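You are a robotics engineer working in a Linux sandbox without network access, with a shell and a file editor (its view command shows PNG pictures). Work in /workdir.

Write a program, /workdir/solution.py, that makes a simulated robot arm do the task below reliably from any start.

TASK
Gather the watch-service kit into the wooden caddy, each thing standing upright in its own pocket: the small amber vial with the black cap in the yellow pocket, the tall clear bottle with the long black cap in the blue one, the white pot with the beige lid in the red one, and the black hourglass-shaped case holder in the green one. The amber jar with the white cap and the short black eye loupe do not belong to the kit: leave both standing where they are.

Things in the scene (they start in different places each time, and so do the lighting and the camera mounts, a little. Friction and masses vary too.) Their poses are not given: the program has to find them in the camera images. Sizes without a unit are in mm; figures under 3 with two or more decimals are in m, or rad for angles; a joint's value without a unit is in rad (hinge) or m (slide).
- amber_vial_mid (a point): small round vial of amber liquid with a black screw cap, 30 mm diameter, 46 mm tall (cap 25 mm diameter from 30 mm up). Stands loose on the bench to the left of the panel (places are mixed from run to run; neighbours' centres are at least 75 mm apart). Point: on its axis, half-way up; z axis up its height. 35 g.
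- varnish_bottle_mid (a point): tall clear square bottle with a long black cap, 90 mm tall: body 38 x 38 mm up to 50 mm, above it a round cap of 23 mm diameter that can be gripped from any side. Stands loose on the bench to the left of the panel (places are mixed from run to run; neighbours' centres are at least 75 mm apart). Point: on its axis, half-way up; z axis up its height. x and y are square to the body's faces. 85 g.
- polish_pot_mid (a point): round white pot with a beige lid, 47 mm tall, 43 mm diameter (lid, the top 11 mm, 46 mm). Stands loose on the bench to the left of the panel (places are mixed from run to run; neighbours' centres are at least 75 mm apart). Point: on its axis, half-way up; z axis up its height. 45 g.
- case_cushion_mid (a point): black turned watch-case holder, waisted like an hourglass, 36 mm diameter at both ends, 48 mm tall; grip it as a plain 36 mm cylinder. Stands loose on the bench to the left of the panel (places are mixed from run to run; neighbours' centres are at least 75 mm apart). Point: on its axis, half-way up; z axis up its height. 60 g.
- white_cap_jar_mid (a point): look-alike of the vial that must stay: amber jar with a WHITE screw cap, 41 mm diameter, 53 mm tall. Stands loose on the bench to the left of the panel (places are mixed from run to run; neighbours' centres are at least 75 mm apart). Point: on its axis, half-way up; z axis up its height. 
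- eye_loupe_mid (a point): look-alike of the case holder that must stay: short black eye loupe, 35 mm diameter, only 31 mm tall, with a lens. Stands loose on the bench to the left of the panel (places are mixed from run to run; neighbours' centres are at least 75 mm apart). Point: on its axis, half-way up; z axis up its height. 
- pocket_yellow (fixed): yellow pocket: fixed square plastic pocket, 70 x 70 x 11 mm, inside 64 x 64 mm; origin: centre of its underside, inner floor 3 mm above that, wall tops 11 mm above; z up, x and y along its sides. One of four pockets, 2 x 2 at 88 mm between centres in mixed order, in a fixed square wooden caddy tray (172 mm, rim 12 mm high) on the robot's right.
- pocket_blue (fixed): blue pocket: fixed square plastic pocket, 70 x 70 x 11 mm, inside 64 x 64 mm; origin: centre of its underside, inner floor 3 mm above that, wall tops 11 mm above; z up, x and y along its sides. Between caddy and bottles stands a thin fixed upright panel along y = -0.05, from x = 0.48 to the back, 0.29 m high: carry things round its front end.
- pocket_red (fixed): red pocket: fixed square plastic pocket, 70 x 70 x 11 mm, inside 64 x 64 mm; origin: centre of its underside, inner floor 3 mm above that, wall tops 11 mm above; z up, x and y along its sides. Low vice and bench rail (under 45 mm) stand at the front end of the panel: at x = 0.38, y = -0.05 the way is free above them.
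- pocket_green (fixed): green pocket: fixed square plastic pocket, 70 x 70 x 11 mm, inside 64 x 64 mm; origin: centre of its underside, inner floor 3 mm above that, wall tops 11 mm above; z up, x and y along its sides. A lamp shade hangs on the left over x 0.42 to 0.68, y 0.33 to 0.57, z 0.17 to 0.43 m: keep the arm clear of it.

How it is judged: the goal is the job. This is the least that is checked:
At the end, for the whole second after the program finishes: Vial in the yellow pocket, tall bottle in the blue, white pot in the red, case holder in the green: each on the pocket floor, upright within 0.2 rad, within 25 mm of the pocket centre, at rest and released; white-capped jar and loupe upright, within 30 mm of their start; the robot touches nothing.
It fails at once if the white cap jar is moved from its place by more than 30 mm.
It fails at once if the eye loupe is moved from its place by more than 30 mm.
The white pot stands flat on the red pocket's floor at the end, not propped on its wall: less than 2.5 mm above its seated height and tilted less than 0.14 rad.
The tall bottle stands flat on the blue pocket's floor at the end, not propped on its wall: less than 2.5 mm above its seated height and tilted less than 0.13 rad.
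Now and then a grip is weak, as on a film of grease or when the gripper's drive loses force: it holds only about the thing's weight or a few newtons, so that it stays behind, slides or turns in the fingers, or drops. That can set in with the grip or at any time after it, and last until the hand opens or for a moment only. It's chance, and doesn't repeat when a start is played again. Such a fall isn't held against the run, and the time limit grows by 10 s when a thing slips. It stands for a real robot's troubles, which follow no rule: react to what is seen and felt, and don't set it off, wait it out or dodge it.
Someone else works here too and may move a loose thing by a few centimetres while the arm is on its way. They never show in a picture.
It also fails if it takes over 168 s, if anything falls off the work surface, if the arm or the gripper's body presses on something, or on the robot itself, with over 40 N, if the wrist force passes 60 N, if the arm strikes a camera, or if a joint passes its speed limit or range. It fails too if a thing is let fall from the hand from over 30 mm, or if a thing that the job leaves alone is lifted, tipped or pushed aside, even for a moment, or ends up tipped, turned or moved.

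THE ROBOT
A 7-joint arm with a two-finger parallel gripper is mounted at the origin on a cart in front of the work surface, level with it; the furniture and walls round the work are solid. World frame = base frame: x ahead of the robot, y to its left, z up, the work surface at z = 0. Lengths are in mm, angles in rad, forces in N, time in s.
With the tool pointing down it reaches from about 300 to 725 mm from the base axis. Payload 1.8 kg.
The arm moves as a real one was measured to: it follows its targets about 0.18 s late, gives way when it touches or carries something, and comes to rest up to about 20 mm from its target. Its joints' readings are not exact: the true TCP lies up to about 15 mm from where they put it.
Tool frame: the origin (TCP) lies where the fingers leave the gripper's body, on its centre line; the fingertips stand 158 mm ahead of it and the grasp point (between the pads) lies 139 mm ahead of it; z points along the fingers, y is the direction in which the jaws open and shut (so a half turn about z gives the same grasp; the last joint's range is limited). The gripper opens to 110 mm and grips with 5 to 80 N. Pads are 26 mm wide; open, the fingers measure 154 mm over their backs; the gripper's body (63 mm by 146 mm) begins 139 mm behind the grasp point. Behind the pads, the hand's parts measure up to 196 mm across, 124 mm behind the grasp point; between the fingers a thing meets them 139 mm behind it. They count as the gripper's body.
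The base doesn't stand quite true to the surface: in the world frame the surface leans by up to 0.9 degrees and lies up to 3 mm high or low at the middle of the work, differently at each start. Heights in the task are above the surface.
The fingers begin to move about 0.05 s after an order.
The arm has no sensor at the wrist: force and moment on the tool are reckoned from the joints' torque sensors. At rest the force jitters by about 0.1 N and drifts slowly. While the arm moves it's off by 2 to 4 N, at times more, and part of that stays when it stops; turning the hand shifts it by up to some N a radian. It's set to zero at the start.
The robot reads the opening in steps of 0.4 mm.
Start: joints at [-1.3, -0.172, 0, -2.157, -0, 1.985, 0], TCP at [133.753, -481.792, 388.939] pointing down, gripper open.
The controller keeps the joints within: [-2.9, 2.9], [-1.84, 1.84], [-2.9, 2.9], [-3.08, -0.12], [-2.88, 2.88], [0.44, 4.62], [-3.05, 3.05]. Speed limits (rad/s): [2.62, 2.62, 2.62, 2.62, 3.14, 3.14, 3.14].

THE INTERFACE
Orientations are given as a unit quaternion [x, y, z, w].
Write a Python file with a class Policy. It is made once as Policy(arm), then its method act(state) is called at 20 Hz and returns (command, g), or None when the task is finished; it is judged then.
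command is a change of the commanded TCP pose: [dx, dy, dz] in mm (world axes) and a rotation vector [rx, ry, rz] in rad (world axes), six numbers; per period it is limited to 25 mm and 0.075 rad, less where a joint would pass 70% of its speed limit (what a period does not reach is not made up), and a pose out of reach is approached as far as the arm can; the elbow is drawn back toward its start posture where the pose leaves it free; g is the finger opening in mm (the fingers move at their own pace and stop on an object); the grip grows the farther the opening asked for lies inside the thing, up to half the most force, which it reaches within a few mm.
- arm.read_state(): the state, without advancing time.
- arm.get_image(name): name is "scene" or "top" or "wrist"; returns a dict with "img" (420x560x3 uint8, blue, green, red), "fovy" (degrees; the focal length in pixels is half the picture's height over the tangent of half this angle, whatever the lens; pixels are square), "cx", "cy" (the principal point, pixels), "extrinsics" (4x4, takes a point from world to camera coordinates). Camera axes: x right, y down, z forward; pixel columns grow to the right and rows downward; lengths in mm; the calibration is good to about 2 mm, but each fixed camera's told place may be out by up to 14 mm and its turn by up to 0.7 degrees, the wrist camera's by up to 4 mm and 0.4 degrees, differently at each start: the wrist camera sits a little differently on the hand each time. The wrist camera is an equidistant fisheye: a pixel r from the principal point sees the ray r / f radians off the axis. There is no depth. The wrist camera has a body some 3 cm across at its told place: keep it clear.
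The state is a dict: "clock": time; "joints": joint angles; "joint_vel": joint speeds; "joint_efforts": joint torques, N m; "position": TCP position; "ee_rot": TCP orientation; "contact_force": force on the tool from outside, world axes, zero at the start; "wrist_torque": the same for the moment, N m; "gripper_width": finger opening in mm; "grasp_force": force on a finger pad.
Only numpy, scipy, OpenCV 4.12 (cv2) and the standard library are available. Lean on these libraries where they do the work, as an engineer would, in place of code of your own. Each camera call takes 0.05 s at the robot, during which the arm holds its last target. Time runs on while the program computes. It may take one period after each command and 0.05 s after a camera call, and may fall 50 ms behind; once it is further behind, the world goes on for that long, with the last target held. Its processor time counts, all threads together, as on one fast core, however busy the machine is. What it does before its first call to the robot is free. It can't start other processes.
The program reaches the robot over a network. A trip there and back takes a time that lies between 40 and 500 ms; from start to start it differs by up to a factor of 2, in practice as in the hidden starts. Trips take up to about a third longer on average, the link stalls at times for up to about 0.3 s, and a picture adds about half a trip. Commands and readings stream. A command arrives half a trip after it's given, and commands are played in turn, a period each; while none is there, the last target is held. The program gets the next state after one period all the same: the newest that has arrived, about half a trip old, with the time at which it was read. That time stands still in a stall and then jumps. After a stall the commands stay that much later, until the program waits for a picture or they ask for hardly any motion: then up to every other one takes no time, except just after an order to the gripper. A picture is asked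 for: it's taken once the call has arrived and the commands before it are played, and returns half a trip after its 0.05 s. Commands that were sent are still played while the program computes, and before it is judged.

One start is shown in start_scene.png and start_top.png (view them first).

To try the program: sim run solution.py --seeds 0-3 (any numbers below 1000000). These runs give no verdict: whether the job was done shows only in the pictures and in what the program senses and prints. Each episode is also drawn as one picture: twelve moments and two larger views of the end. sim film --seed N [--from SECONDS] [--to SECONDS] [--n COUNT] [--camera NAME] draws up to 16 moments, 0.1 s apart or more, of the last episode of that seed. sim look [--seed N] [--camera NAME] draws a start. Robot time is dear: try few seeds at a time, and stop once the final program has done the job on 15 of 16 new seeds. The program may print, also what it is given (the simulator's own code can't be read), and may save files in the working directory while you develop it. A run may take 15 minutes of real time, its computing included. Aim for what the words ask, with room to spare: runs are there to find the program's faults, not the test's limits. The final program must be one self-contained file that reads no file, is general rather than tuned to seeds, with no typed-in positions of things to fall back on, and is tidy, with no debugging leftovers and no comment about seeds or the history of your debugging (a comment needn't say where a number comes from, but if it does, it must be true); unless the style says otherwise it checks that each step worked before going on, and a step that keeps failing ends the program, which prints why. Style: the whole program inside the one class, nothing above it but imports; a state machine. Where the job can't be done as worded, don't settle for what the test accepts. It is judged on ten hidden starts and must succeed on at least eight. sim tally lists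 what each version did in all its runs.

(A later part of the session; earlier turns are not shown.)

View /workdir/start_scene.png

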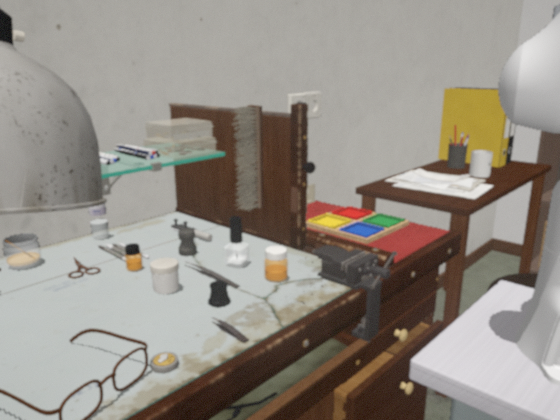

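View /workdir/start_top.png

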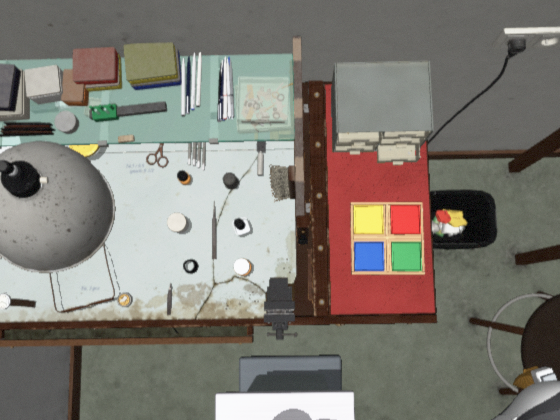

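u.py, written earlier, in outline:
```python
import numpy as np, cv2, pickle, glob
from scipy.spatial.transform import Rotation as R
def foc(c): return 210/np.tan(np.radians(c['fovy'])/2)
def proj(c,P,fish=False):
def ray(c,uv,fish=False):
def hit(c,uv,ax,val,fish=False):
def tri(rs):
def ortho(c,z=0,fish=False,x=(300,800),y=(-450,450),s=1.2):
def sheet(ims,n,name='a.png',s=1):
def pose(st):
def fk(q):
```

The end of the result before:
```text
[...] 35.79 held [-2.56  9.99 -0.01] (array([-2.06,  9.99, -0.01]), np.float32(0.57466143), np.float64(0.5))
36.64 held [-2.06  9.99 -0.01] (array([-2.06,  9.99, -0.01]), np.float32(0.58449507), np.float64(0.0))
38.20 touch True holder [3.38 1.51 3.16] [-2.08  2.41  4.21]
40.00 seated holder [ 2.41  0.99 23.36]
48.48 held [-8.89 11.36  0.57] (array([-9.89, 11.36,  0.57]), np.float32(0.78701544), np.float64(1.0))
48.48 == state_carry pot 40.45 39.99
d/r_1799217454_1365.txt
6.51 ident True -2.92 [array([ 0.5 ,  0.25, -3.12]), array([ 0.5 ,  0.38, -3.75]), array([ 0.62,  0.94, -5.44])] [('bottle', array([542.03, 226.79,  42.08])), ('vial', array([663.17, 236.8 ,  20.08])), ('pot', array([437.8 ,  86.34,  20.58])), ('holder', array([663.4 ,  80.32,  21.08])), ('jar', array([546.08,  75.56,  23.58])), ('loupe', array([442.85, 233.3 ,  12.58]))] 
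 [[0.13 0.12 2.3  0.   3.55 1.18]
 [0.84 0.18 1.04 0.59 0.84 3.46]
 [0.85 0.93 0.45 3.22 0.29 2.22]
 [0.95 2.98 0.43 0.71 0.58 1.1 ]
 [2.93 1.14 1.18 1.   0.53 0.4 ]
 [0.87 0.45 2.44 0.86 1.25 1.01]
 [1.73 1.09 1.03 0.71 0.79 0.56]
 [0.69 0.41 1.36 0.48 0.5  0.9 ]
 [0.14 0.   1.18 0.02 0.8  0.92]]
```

```bash
cd /workdir; sed -n '/^55\./,/^78\./p' d/r_*1361.txt | grep -v "track [vphjl]"; echo; tail -22 d/r_*1363.txt; echo; sed -n 19,45p d/r_*1365.txt; python3 -c "
from u import *
rec,log=load('1361')
for l in log:
  if 69.6<l[0]<73.6 or 18.8<l[0]<20.2 or 81.5<l[0]<83.2: print(round(l[0],2),l[1],l[2][:3].round(1),l[3].round(1),l[4].round(1),round(l[5],1),round(l[6],1),round(l[7]))
print([round(l[6]) for l in log if 81<l[0]<90])
rec,log=load('1363')
for l in log[-110::3]: print(round(l[0],2),l[2].round(2),l[3].round(1),l[4].round(1))
rec,log=load('1365')
sheet([rec[i]['shot']['img'] for i in (4,5,6,7)],2,s=1.4)
"; sim film --seed 2 --from 48 --to 54 --n 8; sim film --seed 1 --from 69 --to 75 --n 12 --camera wrist
```

View /workdir/a.png

```text

43.62 track bottle [664.49 224.73  35.74] 0.17 -12.00
43.62 track pot [660.33  92.96  27.58] 0.87 4.00
43.62 track jar [538.27 202.16  27.63] 0.00 0.00
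43.62 track loupe [539.54 111.72  13.07] 0.62 -3.00
43.62 track bottle [741.03 194.53   9.74] 0.21 -38.00
43.62 track jar [577.04 176.34  45.63] 0.35 18.00
45.02 pic 21 pose [639.07 107.47  87.96  -0.6    0.6 ] err [-1.09 -3.06  2.06] F [-1.56  1.28  1.37] q [-1.76 -0.54  2.05 -2.27 -0.03  2.85  1.06]
45.02 track bottle [647.17 204.92  47.74] 0.00 0.00
45.02 track pot [659.81  93.99  30.46] 0.72 6.00
45.02 track jar [538.27 202.16  27.63] 0.00 0.00
45.02 track loupe [559.54 110.98  42.07] 0.03 26.00
45.02 track bottle [700.43 186.71  29.74] 0.24 -18.00
45.02 track jar [599.77 155.87  34.63] 0.22 7.00
45.02 track loupe [579.94 125.82  26.07] 0.22 10.00
45.02 == state_descend pot 71.82 0.00
46.53 pic 22 pose [660.51  93.27  41.2   -0.6    0.6 ] err [-0.19 -0.17  1.65] F [ 0.73  1.43 -0.18] q [-1.93 -0.67  2.21 -2.2   0.12  2.93  0.96]
46.53 track pot [659.4   94.56  29.68] 0.78 3.00
46.53 == state_grip pot 71.82 0.00
48.48 pic 23 pose [660.33  93.11  60.85  -0.6    0.6 ] err [ 7.92  2.39 -3.47] F [ 0.78  0.23 -0.84] q [-1.89 -0.67  2.17 -2.19  0.18  2.93  0.9 ]
48.48 held [-8.89 11.36  0.57] (array([-9.89, 11.36,  0.57]), np.float32(0.78701544), np.float64(1.0))
48.48 == state_carry pot 40.45 39.99
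48.48 path [ 562.55 -220.39   72.57    0.75    0.57] room 4.00 crowd 13.53 zmax 140.10 cpu 0.10

 [0.14 0.   1.18 0.02 0.8  0.92]]
6.51 == state_choose None 110.00 0.00
6.51 == state_approach pot 110.00 0.00
6.51 path [437.8   86.34 129.08   0.15   0.  ] room 50.60 crowd 0.00 zmax 223.21 cpu 0.10
9.06 pic 5 pose [437.8   86.34 129.08   0.15   0.  ] err [-3.16  1.07 -0.96] F [-2.29  0.54 -1.98] q [ 0.03 -0.2   0.16 -2.51  0.05  2.31  0.02]
9.06 track bottle [539.02 223.49  44.08] 0.92 2.00
9.06 track vial [649.17 222.8   20.08] 0.00 0.00
9.06 track pot [437.19  85.94  24.58] 0.47 4.00
9.06 track holder [649.4   66.32  21.08] 0.00 0.00
9.06 track jar [543.18  75.65  26.58] 0.88 3.00
9.06 track loupe [441.4  231.43  11.58] 0.84 -1.00
9.06 track vial [593.17 166.8   20.08] 0.00 0.00
9.06 track pot [436.95  85.92  24.58] 0.47 4.00
9.06 track holder [593.4   10.32  21.08] 0.00 0.00
10.32 pic 6 pose [436.06  85.58  84.08   0.15   0.  ] err [ 0.4  -0.17  2.55] F [-2.37 -0.66 -1.51] q [ 0.07 -0.1   0.12 -2.53  0.03  2.41  0.02]
10.32 track bottle [538.58 224.84  43.64] 0.85 1.00
10.32 track vial [649.17 222.8   20.08] 0.00 0.00
10.32 track pot [437.15  86.69  24.58] 0.48 4.00
10.32 track holder [649.4   66.32  21.08] 0.00 0.00
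10.32 track jar [542.71  76.41  26.43] 0.88 2.00
10.32 track loupe [441.31 231.43  13.39] 0.82 1.00
10.32 track vial [593.17 166.8   20.08] 0.00 0.00
10.32 track pot [437.44  86.79  25.58] 0.48 5.00
10.32 track holder [593.4   10.32  21.08] 0.00 0.00
10.32 == state_descend pot 71.82 0.00
11.78 pic 7 pose [436.06  86.34  31.08   0.15   0.  ] err [-0.12 -0.52  0.85] F [-3.41 -0.55 -2.41] q [ 0.11  0.03  0.08 -2.56  0.02  2.57  0.02]
11.78 track pot [436.26  87.57  22.58] 0.40 2.00
18.93 lower [ 506.  -293.9   52.1] [ 506.  -293.9   53.4] [2.1 5.8 0.6] 24.9 40.0 2
18.98 lower [ 506.  -293.9   51.3] [ 506.  -293.9   53.4] [2.2 5.8 0.6] 24.9 40.0 2
19.02 lower [ 506.  -293.9   50.5] [ 506.  -293.8   53.4] [2.  5.7 0.4] 24.9 40.0 2
19.08 lower [ 506.  -293.9   49.7] [ 506.1 -293.8   53.4] [2.1 5.5 0.5] 24.9 40.0 2
19.13 lower [ 506.  -293.9   48.9] [ 506.1 -293.6   53.3] [2.  5.5 0.7] 24.9 40.0 2
19.18 lower [ 506.  -293.9   48.1] [ 506.2 -293.5   53.1] [2.  5.5 1. ] 24.9 40.0 2
19.23 lower [ 506.  -293.9   47.3] [ 506.3 -293.5   52.6] [2.3 5.4 1. ] 24.9 40.0 2
19.28 lower [ 506.  -293.9   46.5] [ 506.4 -293.5   52.1] [3.  5.6 0.5] 24.9 40.0 2
19.33 lower [ 506.  -293.9   45.7] [ 506.4 -293.6   51.4] [3.  5.9 0.5] 24.9 40.0 2
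19.38 lower [ 506.  -293.9   44.9] [ 506.4 -293.7   50.6] [3.6 6.2 0. ] 24.9 40.0 2
19.43 lower [ 506.  -293.9   44.1] [ 506.4 -293.8   49.7] [2.9 5.8 0. ] 24.9 40.0 2
19.48 lower [ 506.  -293.9   43.3] [ 506.4 -293.9   48.8] [3.  5.  0.3] 24.9 40.0 2
19.53 lower [ 506.  -293.9   42.5] [ 506.4 -294.    47.9] [ 2.6  5.1 -0.3] 24.9 40.0 2
19.58 lower [ 506.  -293.9   41.7] [ 506.4 -294.1   47. ] [2.5 5.2 0.2] 24.9 40.0 2
19.63 lower [ 506.  -293.9   40.9] [ 506.4 -294.1   46.1] [2.1 6.1 0.2] 24.9 40.0 2
19.68 lower [ 506.  -293.9   40.1] [ 506.5 -294.2   45.2] [1.  5.8 0.9] 24.9 40.0 2
19.73 lower [ 506.  -293.9   39.3] [ 506.5 -294.2   44.4] [0.8 5.9 0.2] 24.9 40.0 2
19.78 lower [ 506.  -293.9   38.5] [ 506.6 -294.2   43.6] [1.1 5.4 0.2] 24.9 40.0 2
19.83 lower [ 506.  -293.9   41.9] [ 506.6 -294.3   42.9] [0.5 6.3 5.4] 24.9 40.0 2
19.88 lower [ 506.  -293.9   41.9] [ 507.1 -294.4   42.9] [1.7 4.9 0.3] 24.9 40.0 2
19.93 lower [ 506.  -293.9   41.9] [ 507.4 -294.5   42.9] [1.  5.5 2.4] 24.9 40.0 2
19.98 lower [ 506.  -293.9   41.9] [ 507.6 -294.6   42.9] [1.  5.6 2.4] 24.9 40.0 2
20.03 lower [ 506.  -293.9   41.9] [ 507.6 -294.7   42.9] [1.  5.6 1.9] 24.9 40.0 2
20.08 release [ 506.  -293.9   41.9] [ 507.7 -294.8   42.9] [1.  5.3 0.9] 24.9 40.0 30
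20.13 release [ 506.  -293.9   41.9] [ 507.7 -294.8   42.9] [1.  5.7 1.1] 24.9 40.0 35
20.18 release [ 506.  -293.9   41.9] [ 507.7 -294.8   42.9] [0.9 5.6 1.4] 24.9 40.0 40
69.75 lower [ 586.6 -284.6   99.7] [ 586.3 -284.7  102.1] [-4.3  5.5  1.7] 20.0 40.0 2
69.8 lower [ 586.6 -284.6   98.9] [ 586.3 -284.8  102.3] [-4.4  5.9  1.4] 20.0 40.0 2
69.86 lower [ 586.6 -284.6   98.1] [ 586.2 -284.8  102.3] [-4.6  5.9  1.3] 20.0 40.0 2
69.91 lower [ 586.6 -284.6   97.3] [ 586.2 -284.9  102.3] [-4.9  5.9  1.6] 20.0 40.0 2
69.96 lower [ 586.6 -284.6   96.5] [ 586.3 -284.8  102.1] [-4.2  6.2  1.8] 20.0 40.0 2
70.01 lower [ 586.6 -284.6   95.7] [ 586.4 -284.7  101.7] [-4.2  6.4  1.8] 20.0 40.0 2
70.06 lower [ 586.6 -284.6   94.9] [ 586.4 -284.5  101.1] [-4.   6.3  1.6] 20.0 40.0 2
70.11 lower [ 586.6 -284.6   94.1] [ 586.4 -284.3  100.5] [-4.1  5.9  1.5] 20.0 40.0 2
70.16 lower [ 586.6 -284.6   93.3] [ 586.3 -284.1   99.9] [-3.2  6.1  1.6] 20.0 40.0 2
70.2 lower [ 586.6 -284.6   92.5] [ 586.2 -284.    99.4] [-3.6  6.3  1.9] 20.0 40.0 2
70.25 lower [ 586.6 -284.6   91.7] [ 586.  -283.9   98.7] [-3.3  6.8  2.3] 20.0 40.0 2
70.3 lower [ 586.6 -284.6   90.9] [ 585.8 -283.8   98.1] [-3.3  6.6  2.1] 20.0 40.0 2
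70.36 lower [ 586.6 -284.6   90.1] [ 585.5 -283.8   97.4] [-3.9  6.5  1.3] 20.0 40.0 2
70.41 lower [ 586.6 -284.6   89.3] [ 585.3 -283.7   96.9] [-3.8  6.6  1.1] 20.0 40.0 2
70.45 lower [ 586.6 -284.6   88.5] [ 585.2 -283.6   96.4] [-3.9  6.6  1.2] 20.0 40.0 2
70.5 lower [ 586.6 -284.6   87.7] [ 585.1 -283.6   95.9] [-3.7  6.2  1.6] 20.0 40.0 2
70.56 lower [ 586.6 -284.6   86.9] [ 584.9 -283.4   95.2] [-3.2  6.4  1.9] 20.0 40.0 2
70.61 lower [ 586.6 -284.6   86.1] [ 584.8 -283.3   94.7] [-3.5  6.7  1.1] 20.0 40.0 2
70.66 lower [ 586.6 -284.6   85.3] [ 584.6 -283.2   94.2] [-3.8  7.1  0.6] 20.0 40.0 2
70.71 lower [ 586.6 -284.6   84.5] [ 584.5 -283.1   93.7] [-4.1  6.7  0.3] 20.0 40.0 2
70.75 lower [ 586.6 -284.6   83.7] [ 584.4 -283.    93.2] [-3.8  6.4  0.7] 20.0 40.0 2
70.8 lower [ 586.6 -284.6   82.9] [ 584.3 -282.8   92.7] [-3.   7.4  0.7] 20.0 40.0 2
70.86 lower [ 586.6 -284.6   82.1] [ 584.1 -282.7   92.1] [-3.4  6.9  0.7] 20.0 40.0 2
70.91 lower [ 586.6 -284.6   81.3] [ 584.  -282.6   91.5] [-3.3  7.4  0.4] 20.0 40.0 2
70.96 lower [ 586.6 -284.6   80.5] [ 583.8 -282.4   91. ] [-2.9  7.4  0.6] 20.0 40.0 2
71.01 lower [ 586.6 -284.6   79.7] [ 583.6 -282.3   90.5] [-2.5  7.7  0.7] 20.0 40.0 2
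71.06 lower [ 586.6 -284.6   78.9] [ 583.5 -282.2   90. ] [-2.9  7.5  1.2] 20.0 40.0 2
71.11 lower [ 586.6 -284.6   78.1] [ 583.3 -282.1   89.5] [-3.   7.4  1.2] 20.0 40.0 2
71.16 lower [ 586.6 -284.6   77.3] [ 583.1 -282.    89. ] [-2.7  6.9  0.8] 20.0 40.0 2
71.21 lower [ 586.6 -284.6   76.5] [ 582.9 -281.9   88.4] [-3.   6.9  0.4] 20.0 40.0 2
71.26 lower [ 586.6 -284.6   75.7] [ 582.8 -281.8   87.9] [-3.4  7.   0.2] 20.0 40.0 2
71.31 lower [ 586.6 -284.6   74.9] [ 582.6 -281.7   87.4] [-3.5  6.6  0.2] 20.0 40.0 2
71.36 lower [ 586.6 -284.6   74.1] [ 582.5 -281.7   86.7] [-3.6  7.1 -0. ] 20.0 40.0 2
71.41 lower [ 586.6 -284.6   73.3] [ 582.5 -281.6   86.1] [-3.5  6.8  0.2] 20.0 40.0 2
71.46 lower [ 586.6 -284.6   72.5] [ 582.4 -281.6   85.3] [-3.7  6.8  0.3] 20.0 40.0 2
71.51 lower [ 586.6 -284.6   71.7] [ 582.4 -281.5   84.5] [-4.   7.4 -0.2] 20.0 40.0 2
71.55 lower [ 586.6 -284.6   70.9] [ 582.4 -281.5   83.8] [-2.9  7.6  0.1] 20.0 40.0 2
71.61 lower [ 586.6 -284.6   70.1] [ 582.5 -281.3   83.1] [-2.4  6.9  3.1] 20.0 40.0 2
71.66 lower [ 586.6 -284.6   69.3] [ 582.7 -281.2   83.2] [-1.9  7.1  1.7] 20.0 40.0 2
71.71 lower [ 586.6 -284.6   68.5] [ 582.7 -281.2   83.2] [-2.   7.1  2.1] 20.0 40.0 2
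71.76 lower [ 586.6 -284.6   67.7] [ 582.7 -281.2   83.2] [-2.   7.2  2.7] 20.0 40.0 2
71.81 lower [ 586.6 -284.6   66.9] [ 582.7 -281.2   83.1] [-2.1  7.3  3.1] 20.0 40.0 2
71.86 lower [ 586.6 -284.6   66.1] [ 582.7 -281.2   83.1] [-2.4  7.1  3.4] 20.0 40.0 2
71.9 lower [ 586.6 -284.6   65.3] [ 582.7 -281.2   83.1] [-2.7  7.2  3.9] 20.0 40.0 2
71.96 lower [ 586.6 -284.6   64.5] [ 582.7 -281.2   83. ] [-2.6  7.4  4.2] 20.0 40.0 2
72.0 lower [ 586.6 -284.6   64.3] [ 582.7 -281.1   83. ] [-2.6  7.6  4.6] 20.0 40.0 2
72.06 lower [ 586.6 -284.6   64.3] [ 582.8 -281.1   83. ] [-2.7  7.4  5.1] 20.0 40.0 2
72.11 lower [ 586.6 -284.6   64.3] [ 582.8 -281.1   83. ] [-2.7  7.3  5.6] 20.0 40.0 2
72.16 lower [ 586.6 -284.6   64.3] [ 582.8 -281.1   82.9] [-2.8  7.2  6.4] 20.0 40.0 2
72.21 lower [ 586.6 -284.6   81.9] [ 582.8 -281.1   82.9] [-3.1  7.1  6.5] 20.0 40.0 2
72.25 lower [ 586.6 -284.6   81.9] [ 582.8 -281.1   82.9] [-3.2  7.   6.6] 20.0 40.0 2
72.31 lower [ 586.6 -284.6   81.9] [ 582.8 -281.2   82.9] [-3.3  7.1  6.5] 20.0 40.0 2
72.36 lower [ 586.6 -284.6   81.9] [ 582.8 -281.2   82.9] [-3.3  7.1  6.5] 20.0 40.0 2
72.41 lower [ 586.6 -284.6   81.9] [ 582.7 -281.2   83.1] [-2.3  6.5  3.3] 20.0 40.0 2
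72.45 release [ 586.6 -284.6   81.9] [ 582.5 -281.3   83.3] [-2.2  7.4  1.8] 20.0 40.0 25
72.5 release [ 586.6 -284.6   81.9] [ 582.2 -281.3   83.3] [-2.9  7.4  2. ] 20.0 40.0 30
72.55 release [ 586.6 -284.6   81.9] [ 582.  -281.    83.2] [-2.6  7.4  2.4] 20.0 40.0 35
72.6 release [ 586.6 -284.6   81.9] [ 582.  -280.8   83.2] [-2.1  7.3  2.5] 21.2 5.3 40
72.66 release [ 586.6 -284.6   81.9] [ 582.2 -280.3   83.4] [-1.9  6.8  3.4] 25.7 0.0 45
72.71 release [ 586.6 -284.6   81.9] [ 582.4 -280.    83.7] [-1.9  6.9  3.1] 30.6 0.0 49
72.76 release [ 586.4 -285.2   83.1] [ 582.6 -279.8   83.9] [-2.   7.2  3.3] 35.2 0.0 49
72.81 release [ 586.2 -285.8   84.3] [ 582.6 -279.6   84.1] [-2.2  7.   3.3] 40.4 0.0 49
72.86 release [ 585.6 -287.3   87.1] [ 582.6 -279.6   84.2] [-2.3  7.1  3.3] 45.0 0.0 49
72.9 release [ 584.8 -289.3   91. ] [ 582.6 -279.7   84.3] [-2.3  6.9  3.3] 47.2 0.0 49
72.96 release [ 583.8 -291.9   96.1] [ 582.6 -279.7   84.4] [-2.5  7.1  3.3] 48.4 0.0 49
73.01 release [ 582.7 -294.9  102. ] [ 582.6 -279.8   84.5] [-2.5  6.8  3.5] 48.8 0.0 49
73.06 release [ 581.5 -297.9  108. ] [ 582.9 -280.    85. ] [-3.   6.3  2.9] 48.8 0.0 49
73.1 release [ 580.3 -301.   113.9] [ 583.5 -280.5   85.7] [-3.   7.5  3.1] 49.1 0.0 49
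73.16 release [ 579.1 -304.   119.9] [ 584.8 -282.    87.3] [-4.7  7.8  2.7] 49.1 0.0 49
73.21 release [ 577.9 -307.   125.9] [ 586.5 -284.2   89.6] [-4.8  7.5  1.3] 49.1 0.0 49
73.25 release [ 576.8 -310.1  131.8] [ 588.1 -286.7   92. ] [-3.4  8.4  0.5] 49.1 0.0 49
73.31 release [ 575.6 -313.1  137.7] [ 590.  -290.3   96.6] [-3.1  8.3  0.4] 49.1 0.0 49
73.36 release [ 574.6 -315.6  142.8] [ 591.1 -293.3  101.5] [-3.3  8.5  0.7] 49.1 0.0 49
73.4 release [ 573.8 -317.7  146.8] [ 591.6 -295.7  106.1] [-3.8  8.1  0.7] 49.1 0.1 49
73.46 release [ 573.2 -319.1  149.6] [ 591.9 -299.2  113. ] [-2.8  8.6  0.2] 49.1 0.0 49
73.51 release [ 573.  -319.7  150.7] [ 592.1 -302.3  119.2] [-4.3  6.9  0.1] 49.1 0.0 49
73.56 release [ 572.8 -320.3  151.9] [ 592.2 -305.5  125.5] [-4.3  7.4  1.5] 49.1 0.0 49
81.55 grip [ 583.5 -281.    76.4] [ 583.6 -281.    76.5] [1.8 5.6 1.2] 44.2 0.0 29
81.59 grip [ 583.5 -281.    76.4] [ 583.6 -281.    76.5] [1.8 5.6 1.1] 41.2 0.0 25
81.65 grip [ 583.5 -281.    76.4] [ 583.6 -281.    76.5] [1.9 5.7 1.1] 36.7 0.0 21
81.69 grip [ 583.5 -281.    76.4] [ 583.6 -281.    76.5] [1.8 5.7 1.1] 33.6 0.0 17
81.75 grip [ 583.5 -281.    76.4] [ 583.6 -281.    76.5] [1.9 5.8 1.1] 28.7 0.0 13
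81.8 grip [ 583.5 -281.    76.4] [ 583.6 -281.    76.5] [1.8 6.2 1.3] 24.9 0.0 9
81.85 grip [ 583.5 -281.    76.4] [ 583.7 -281.    76.5] [1.9 5.8 2. ] 20.8 15.8 5
81.9 grip [ 583.5 -281.    76.4] [ 583.7 -281.    76.5] [1.3 6.3 2.9] 20.4 39.9 2
81.95 grip [ 583.5 -281.    77. ] [ 583.7 -280.9   76.5] [1.3 6.  2.4] 20.4 39.9 2
81.99 grip [ 583.5 -281.    78.7] [ 583.7 -280.9   76.5] [1.3 5.9 2.2] 20.4 39.9 2
82.05 grip [ 583.5 -281.    81.5] [ 583.7 -280.9   76.5] [1.3 5.9 2.4] 20.4 39.9 2
82.1 grip [ 583.5 -281.    85.4] [ 583.7 -280.9   76.5] [1.4 5.9 2.3] 20.4 39.9 2
82.14 grip [ 583.5 -281.    89.4] [ 583.7 -280.9   76.5] [1.6 5.6 1. ] 19.3 34.1 2
82.19 grip [ 583.5 -281.    92.2] [ 583.8 -280.9   76.5] [1.5 5.7 0.9] 20.0 25.2 2
82.25 grip [ 583.5 -281.    93.8] [ 583.8 -280.9   76.5] [1.5 5.8 0.8] 20.0 24.3 2
82.3 grip [ 583.5 -281.    94.4] [ 583.8 -281.    76.6] [ 0.9  5.7 -0.3] 20.0 24.2 2
82.35 grip [ 583.5 -281.    94.4] [ 584.  -281.1   77.1] [ 1.3  5.9 -1. ] 20.0 24.2 2
82.4 grip [ 583.5 -281.    94.4] [ 584.5 -281.3   78.1] [ 1.2  5.7 -2.2] 20.0 24.2 2
82.44 grip [ 583.5 -281.    94.4] [ 585.1 -281.6   79.5] [ 1.5  5.9 -2.7] 20.0 24.2 2
82.5 grip [ 583.5 -281.    94.4] [ 586.1 -282.1   81.9] [ 3.1  6.8 -1.4] 20.0 24.2 2
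82.55 grip [ 583.5 -281.    94.4] [ 586.9 -282.5   83.9] [ 1.9  6.2 -1.2] 20.0 24.2 2
82.6 grip [ 583.5 -281.    94.4] [ 587.6 -282.8   85.7] [-0.1  6.5 -0.6] 20.0 24.2 2
82.65 grip [ 583.5 -281.    94.4] [ 588.  -283.    87.1] [ 1.2  7.  -0.1] 20.0 24.2 2
82.69 carry [ 588.6 -283.4   90.9] [ 588.5 -283.2   88.6] [1.4 7.2 0.4] 20.0 24.2 2
83.07 carry [ 588.7 -283.6   93.1] [ 588.5 -283.2   88.6] [2.2 7.5 0.2] 20.0 24.2 2
83.12 carry [ 588.8 -283.9   95.4] [ 588.5 -283.2   88.6] [2.4 7.6 0.1] 20.0 24.2 2
83.17 carry [ 589.  -284.2   99.7] [ 588.5 -283.2   88.6] [ 2.5  7.6 -0.1] 20.0 24.2 2
[0, 0, 0, 0, 0, 0, 0, 0, 0, 0, 0, 0, 16, 40, 40, 40, 40, 40, 34, 25, 24, 24, 24, 24, 24, 24, 24, 24, 24, 24, 24, 24, 24, 24, 24, 24, 24, 24, 24, 24, 24, 24, 24, 24, 24, 24, 24, 24, 24, 24, 24, 24, 24, 24, 24, 24, 24, 24, 24, 24, 24, 24, 24, 24, 24, 24, 24, 24, 24, 24, 24, 24, 24, 24, 24, 24, 24, 24, 24, 24, 24, 24, 24, 24, 24, 24, 24, 24, 24, 24, 24, 24, 24, 24, 24, 24, 24, 24, 24, 24, 24, 24, 24, 24, 24, 24, 24, 24, 24, 24, 24, 24, 24, 24, 24, 24, 24, 24, 24, 24, 24, 24, 24, 24, 24, 24, 24, 24, 24, 24, 24, 24, 24, 24, 24, 24, 24, 24, 24, 4, 0, 0, 0, 0, 0, 0, 0, 0, 0, 0, 0, 0, 0, 0]
46.77 [660.33  93.11  42.85  -0.6    0.6 ] [661.4  93.9  43.6] [-0.2  1.6 -0.7]
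46.93 [660.33  93.11  42.85  -0.6    0.6 ] [661.4  93.8  43.6] [ 0.1  1.4 -0.5]
47.08 [660.33  93.11  42.85  -0.6    0.6 ] [661.4  93.7  43.7] [ 0.1  1.2 -0.6]
47.23 [660.33  93.11  42.85  -0.6    0.6 ] [661.6  93.6  43.7] [-0.6  1.2 -0.5]
47.38 [660.33  93.11  42.85  -0.6    0.6 ] [661.7  93.6  43.7] [-0.3  0.6 -0.1]
47.53 [660.33  93.11  45.11  -0.6    0.6 ] [662.   93.5  43.7] [-0.5  0.4  0.3]
47.68 [660.33  93.11  55.79  -0.6    0.6 ] [662.2  93.5  43.7] [-0.4  0.5  0.4]
47.83 [660.33  93.11  60.85  -0.6    0.6 ] [662.5  93.6  43.8] [-0.2  0.5 -0.6]
47.98 [660.33  93.11  60.85  -0.6    0.6 ] [664.1  94.3  47.4] [ 1.1  0.9 -1.3]
48.13 [660.33  93.11  60.85  -0.6    0.6 ] [667.3  94.5  55. ] [ 0.4  1.1 -1. ]
48.68 [666.6   96.62  60.71  -0.58   0.6 ] [668.2  95.6  57.4] [ 0.7  0.  -0.8]
48.83 [663.05  98.7   67.09  -0.55   0.6 ] [668.2  95.6  57.4] [ 0.7  0.  -0.9]
48.98 [652.86 102.35  79.65  -0.47   0.6 ] [668.9  95.7  59. ] [ 0.   1.4 -0.7]
49.13 [635.36 104.96  92.48  -0.36   0.6 ] [669.6  96.5  64. ] [ 0.8  2.4 -2.2]
49.28 [614.26 105.11 101.39  -0.26   0.6 ] [666.9  98.7  74.7] [ 0.6  2.5 -2.2]
49.43 [591.17 103.01 106.87  -0.16   0.59] [657.7  99.6  91.5] [ 1.4  2.7 -1.4]
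49.58 [567.02  98.91 109.7   -0.06   0.59] [639.9  97.4 107.4] [-0.2  2.2  0.9]
49.73 [542.54  92.86 110.59   0.04   0.59] [616.6  92.9 119.5] [-0.8  1.1 -0.7]
49.88 [518.4   84.79 110.21   0.14   0.59] [591.2  88.3 127.3] [-0.7  0.8  2.8]
50.03 [495.57  74.18 109.26   0.24   0.59] [568.8  87.6 125.6] [-3.3  0.9 -0.5]
50.18 [475.41  60.1  108.53   0.34   0.59] [553.   87.9 120.1] [-0.7  2.3 -0.1]
50.33 [459.08  41.29 108.39   0.44   0.59] [543.4  86.4 116.7] [-1.1  2.5  0.6]
50.48 [447.44  16.65 109.16   0.53   0.59] [537.6  82.6 116.2] [-0.8  1.8  0.1]
50.63 [439.77 -13.44 111.13   0.6    0.59] [534.2  76.6 116.8] [-0.5  1.6 -0.5]
50.78 [433.47 -47.04 114.28   0.63   0.59] [532.7  67.8 116.7] [-0.5  3.6  0.3]
50.93 [427.4  -81.95 118.31   0.65   0.58] [533.   54.2 116.4] [-1.   3.5  0.3]
51.08 [ 423.63 -117.29  123.02    0.65    0.58] [534.4  31.5 119.7] [-1.2  4.6 -1.2]
51.23 [443.13 -73.02 120.11   0.54   0.58] [528.9  23.5 122.3] [  5.5  23.4 -10. ]
51.38 [472.39  -6.61 115.75   0.38   0.59] [521.1  21.7 125.3] [ 11.3  30.5 -14.1]
51.53 [501.64  59.79 111.39   0.22   0.59] [516.9  21.9 131.1] [  6.6  16.7 -10.3]
51.68 [511.39  81.93 109.94   0.17   0.59] [518.1  21.  135.6] [-0.3  8.3 -6.3]
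51.83 [511.39  81.93 109.94   0.17   0.59] [522.8  20.3 136.4] [-3.3  5.3 -4.2]
51.98 [511.39  81.93 109.94   0.17   0.59] [527.9  19.3 136.2] [-5.3  5.5  1. ]
52.13 [511.39  81.93 109.94   0.17   0.59] [528.4  19.1 135.9] [-5.1  6.3  1.5]
52.28 [511.39  81.93 109.94   0.17   0.59] [528.4  19.1 135.9] [-5.   6.3  1.3]
52.43 [511.39  81.93 109.94   0.17   0.59] [528.6  19.3 136.1] [-4.7  6.   0.9]
52.58 [511.39  81.93 109.94   0.17   0.59] [528.9  19.4 136.3] [-4.4  5.7  0.7]
picture: /workdir/pics/part_0_2.png
picture: /workdir/pics/part_1_1.png
```

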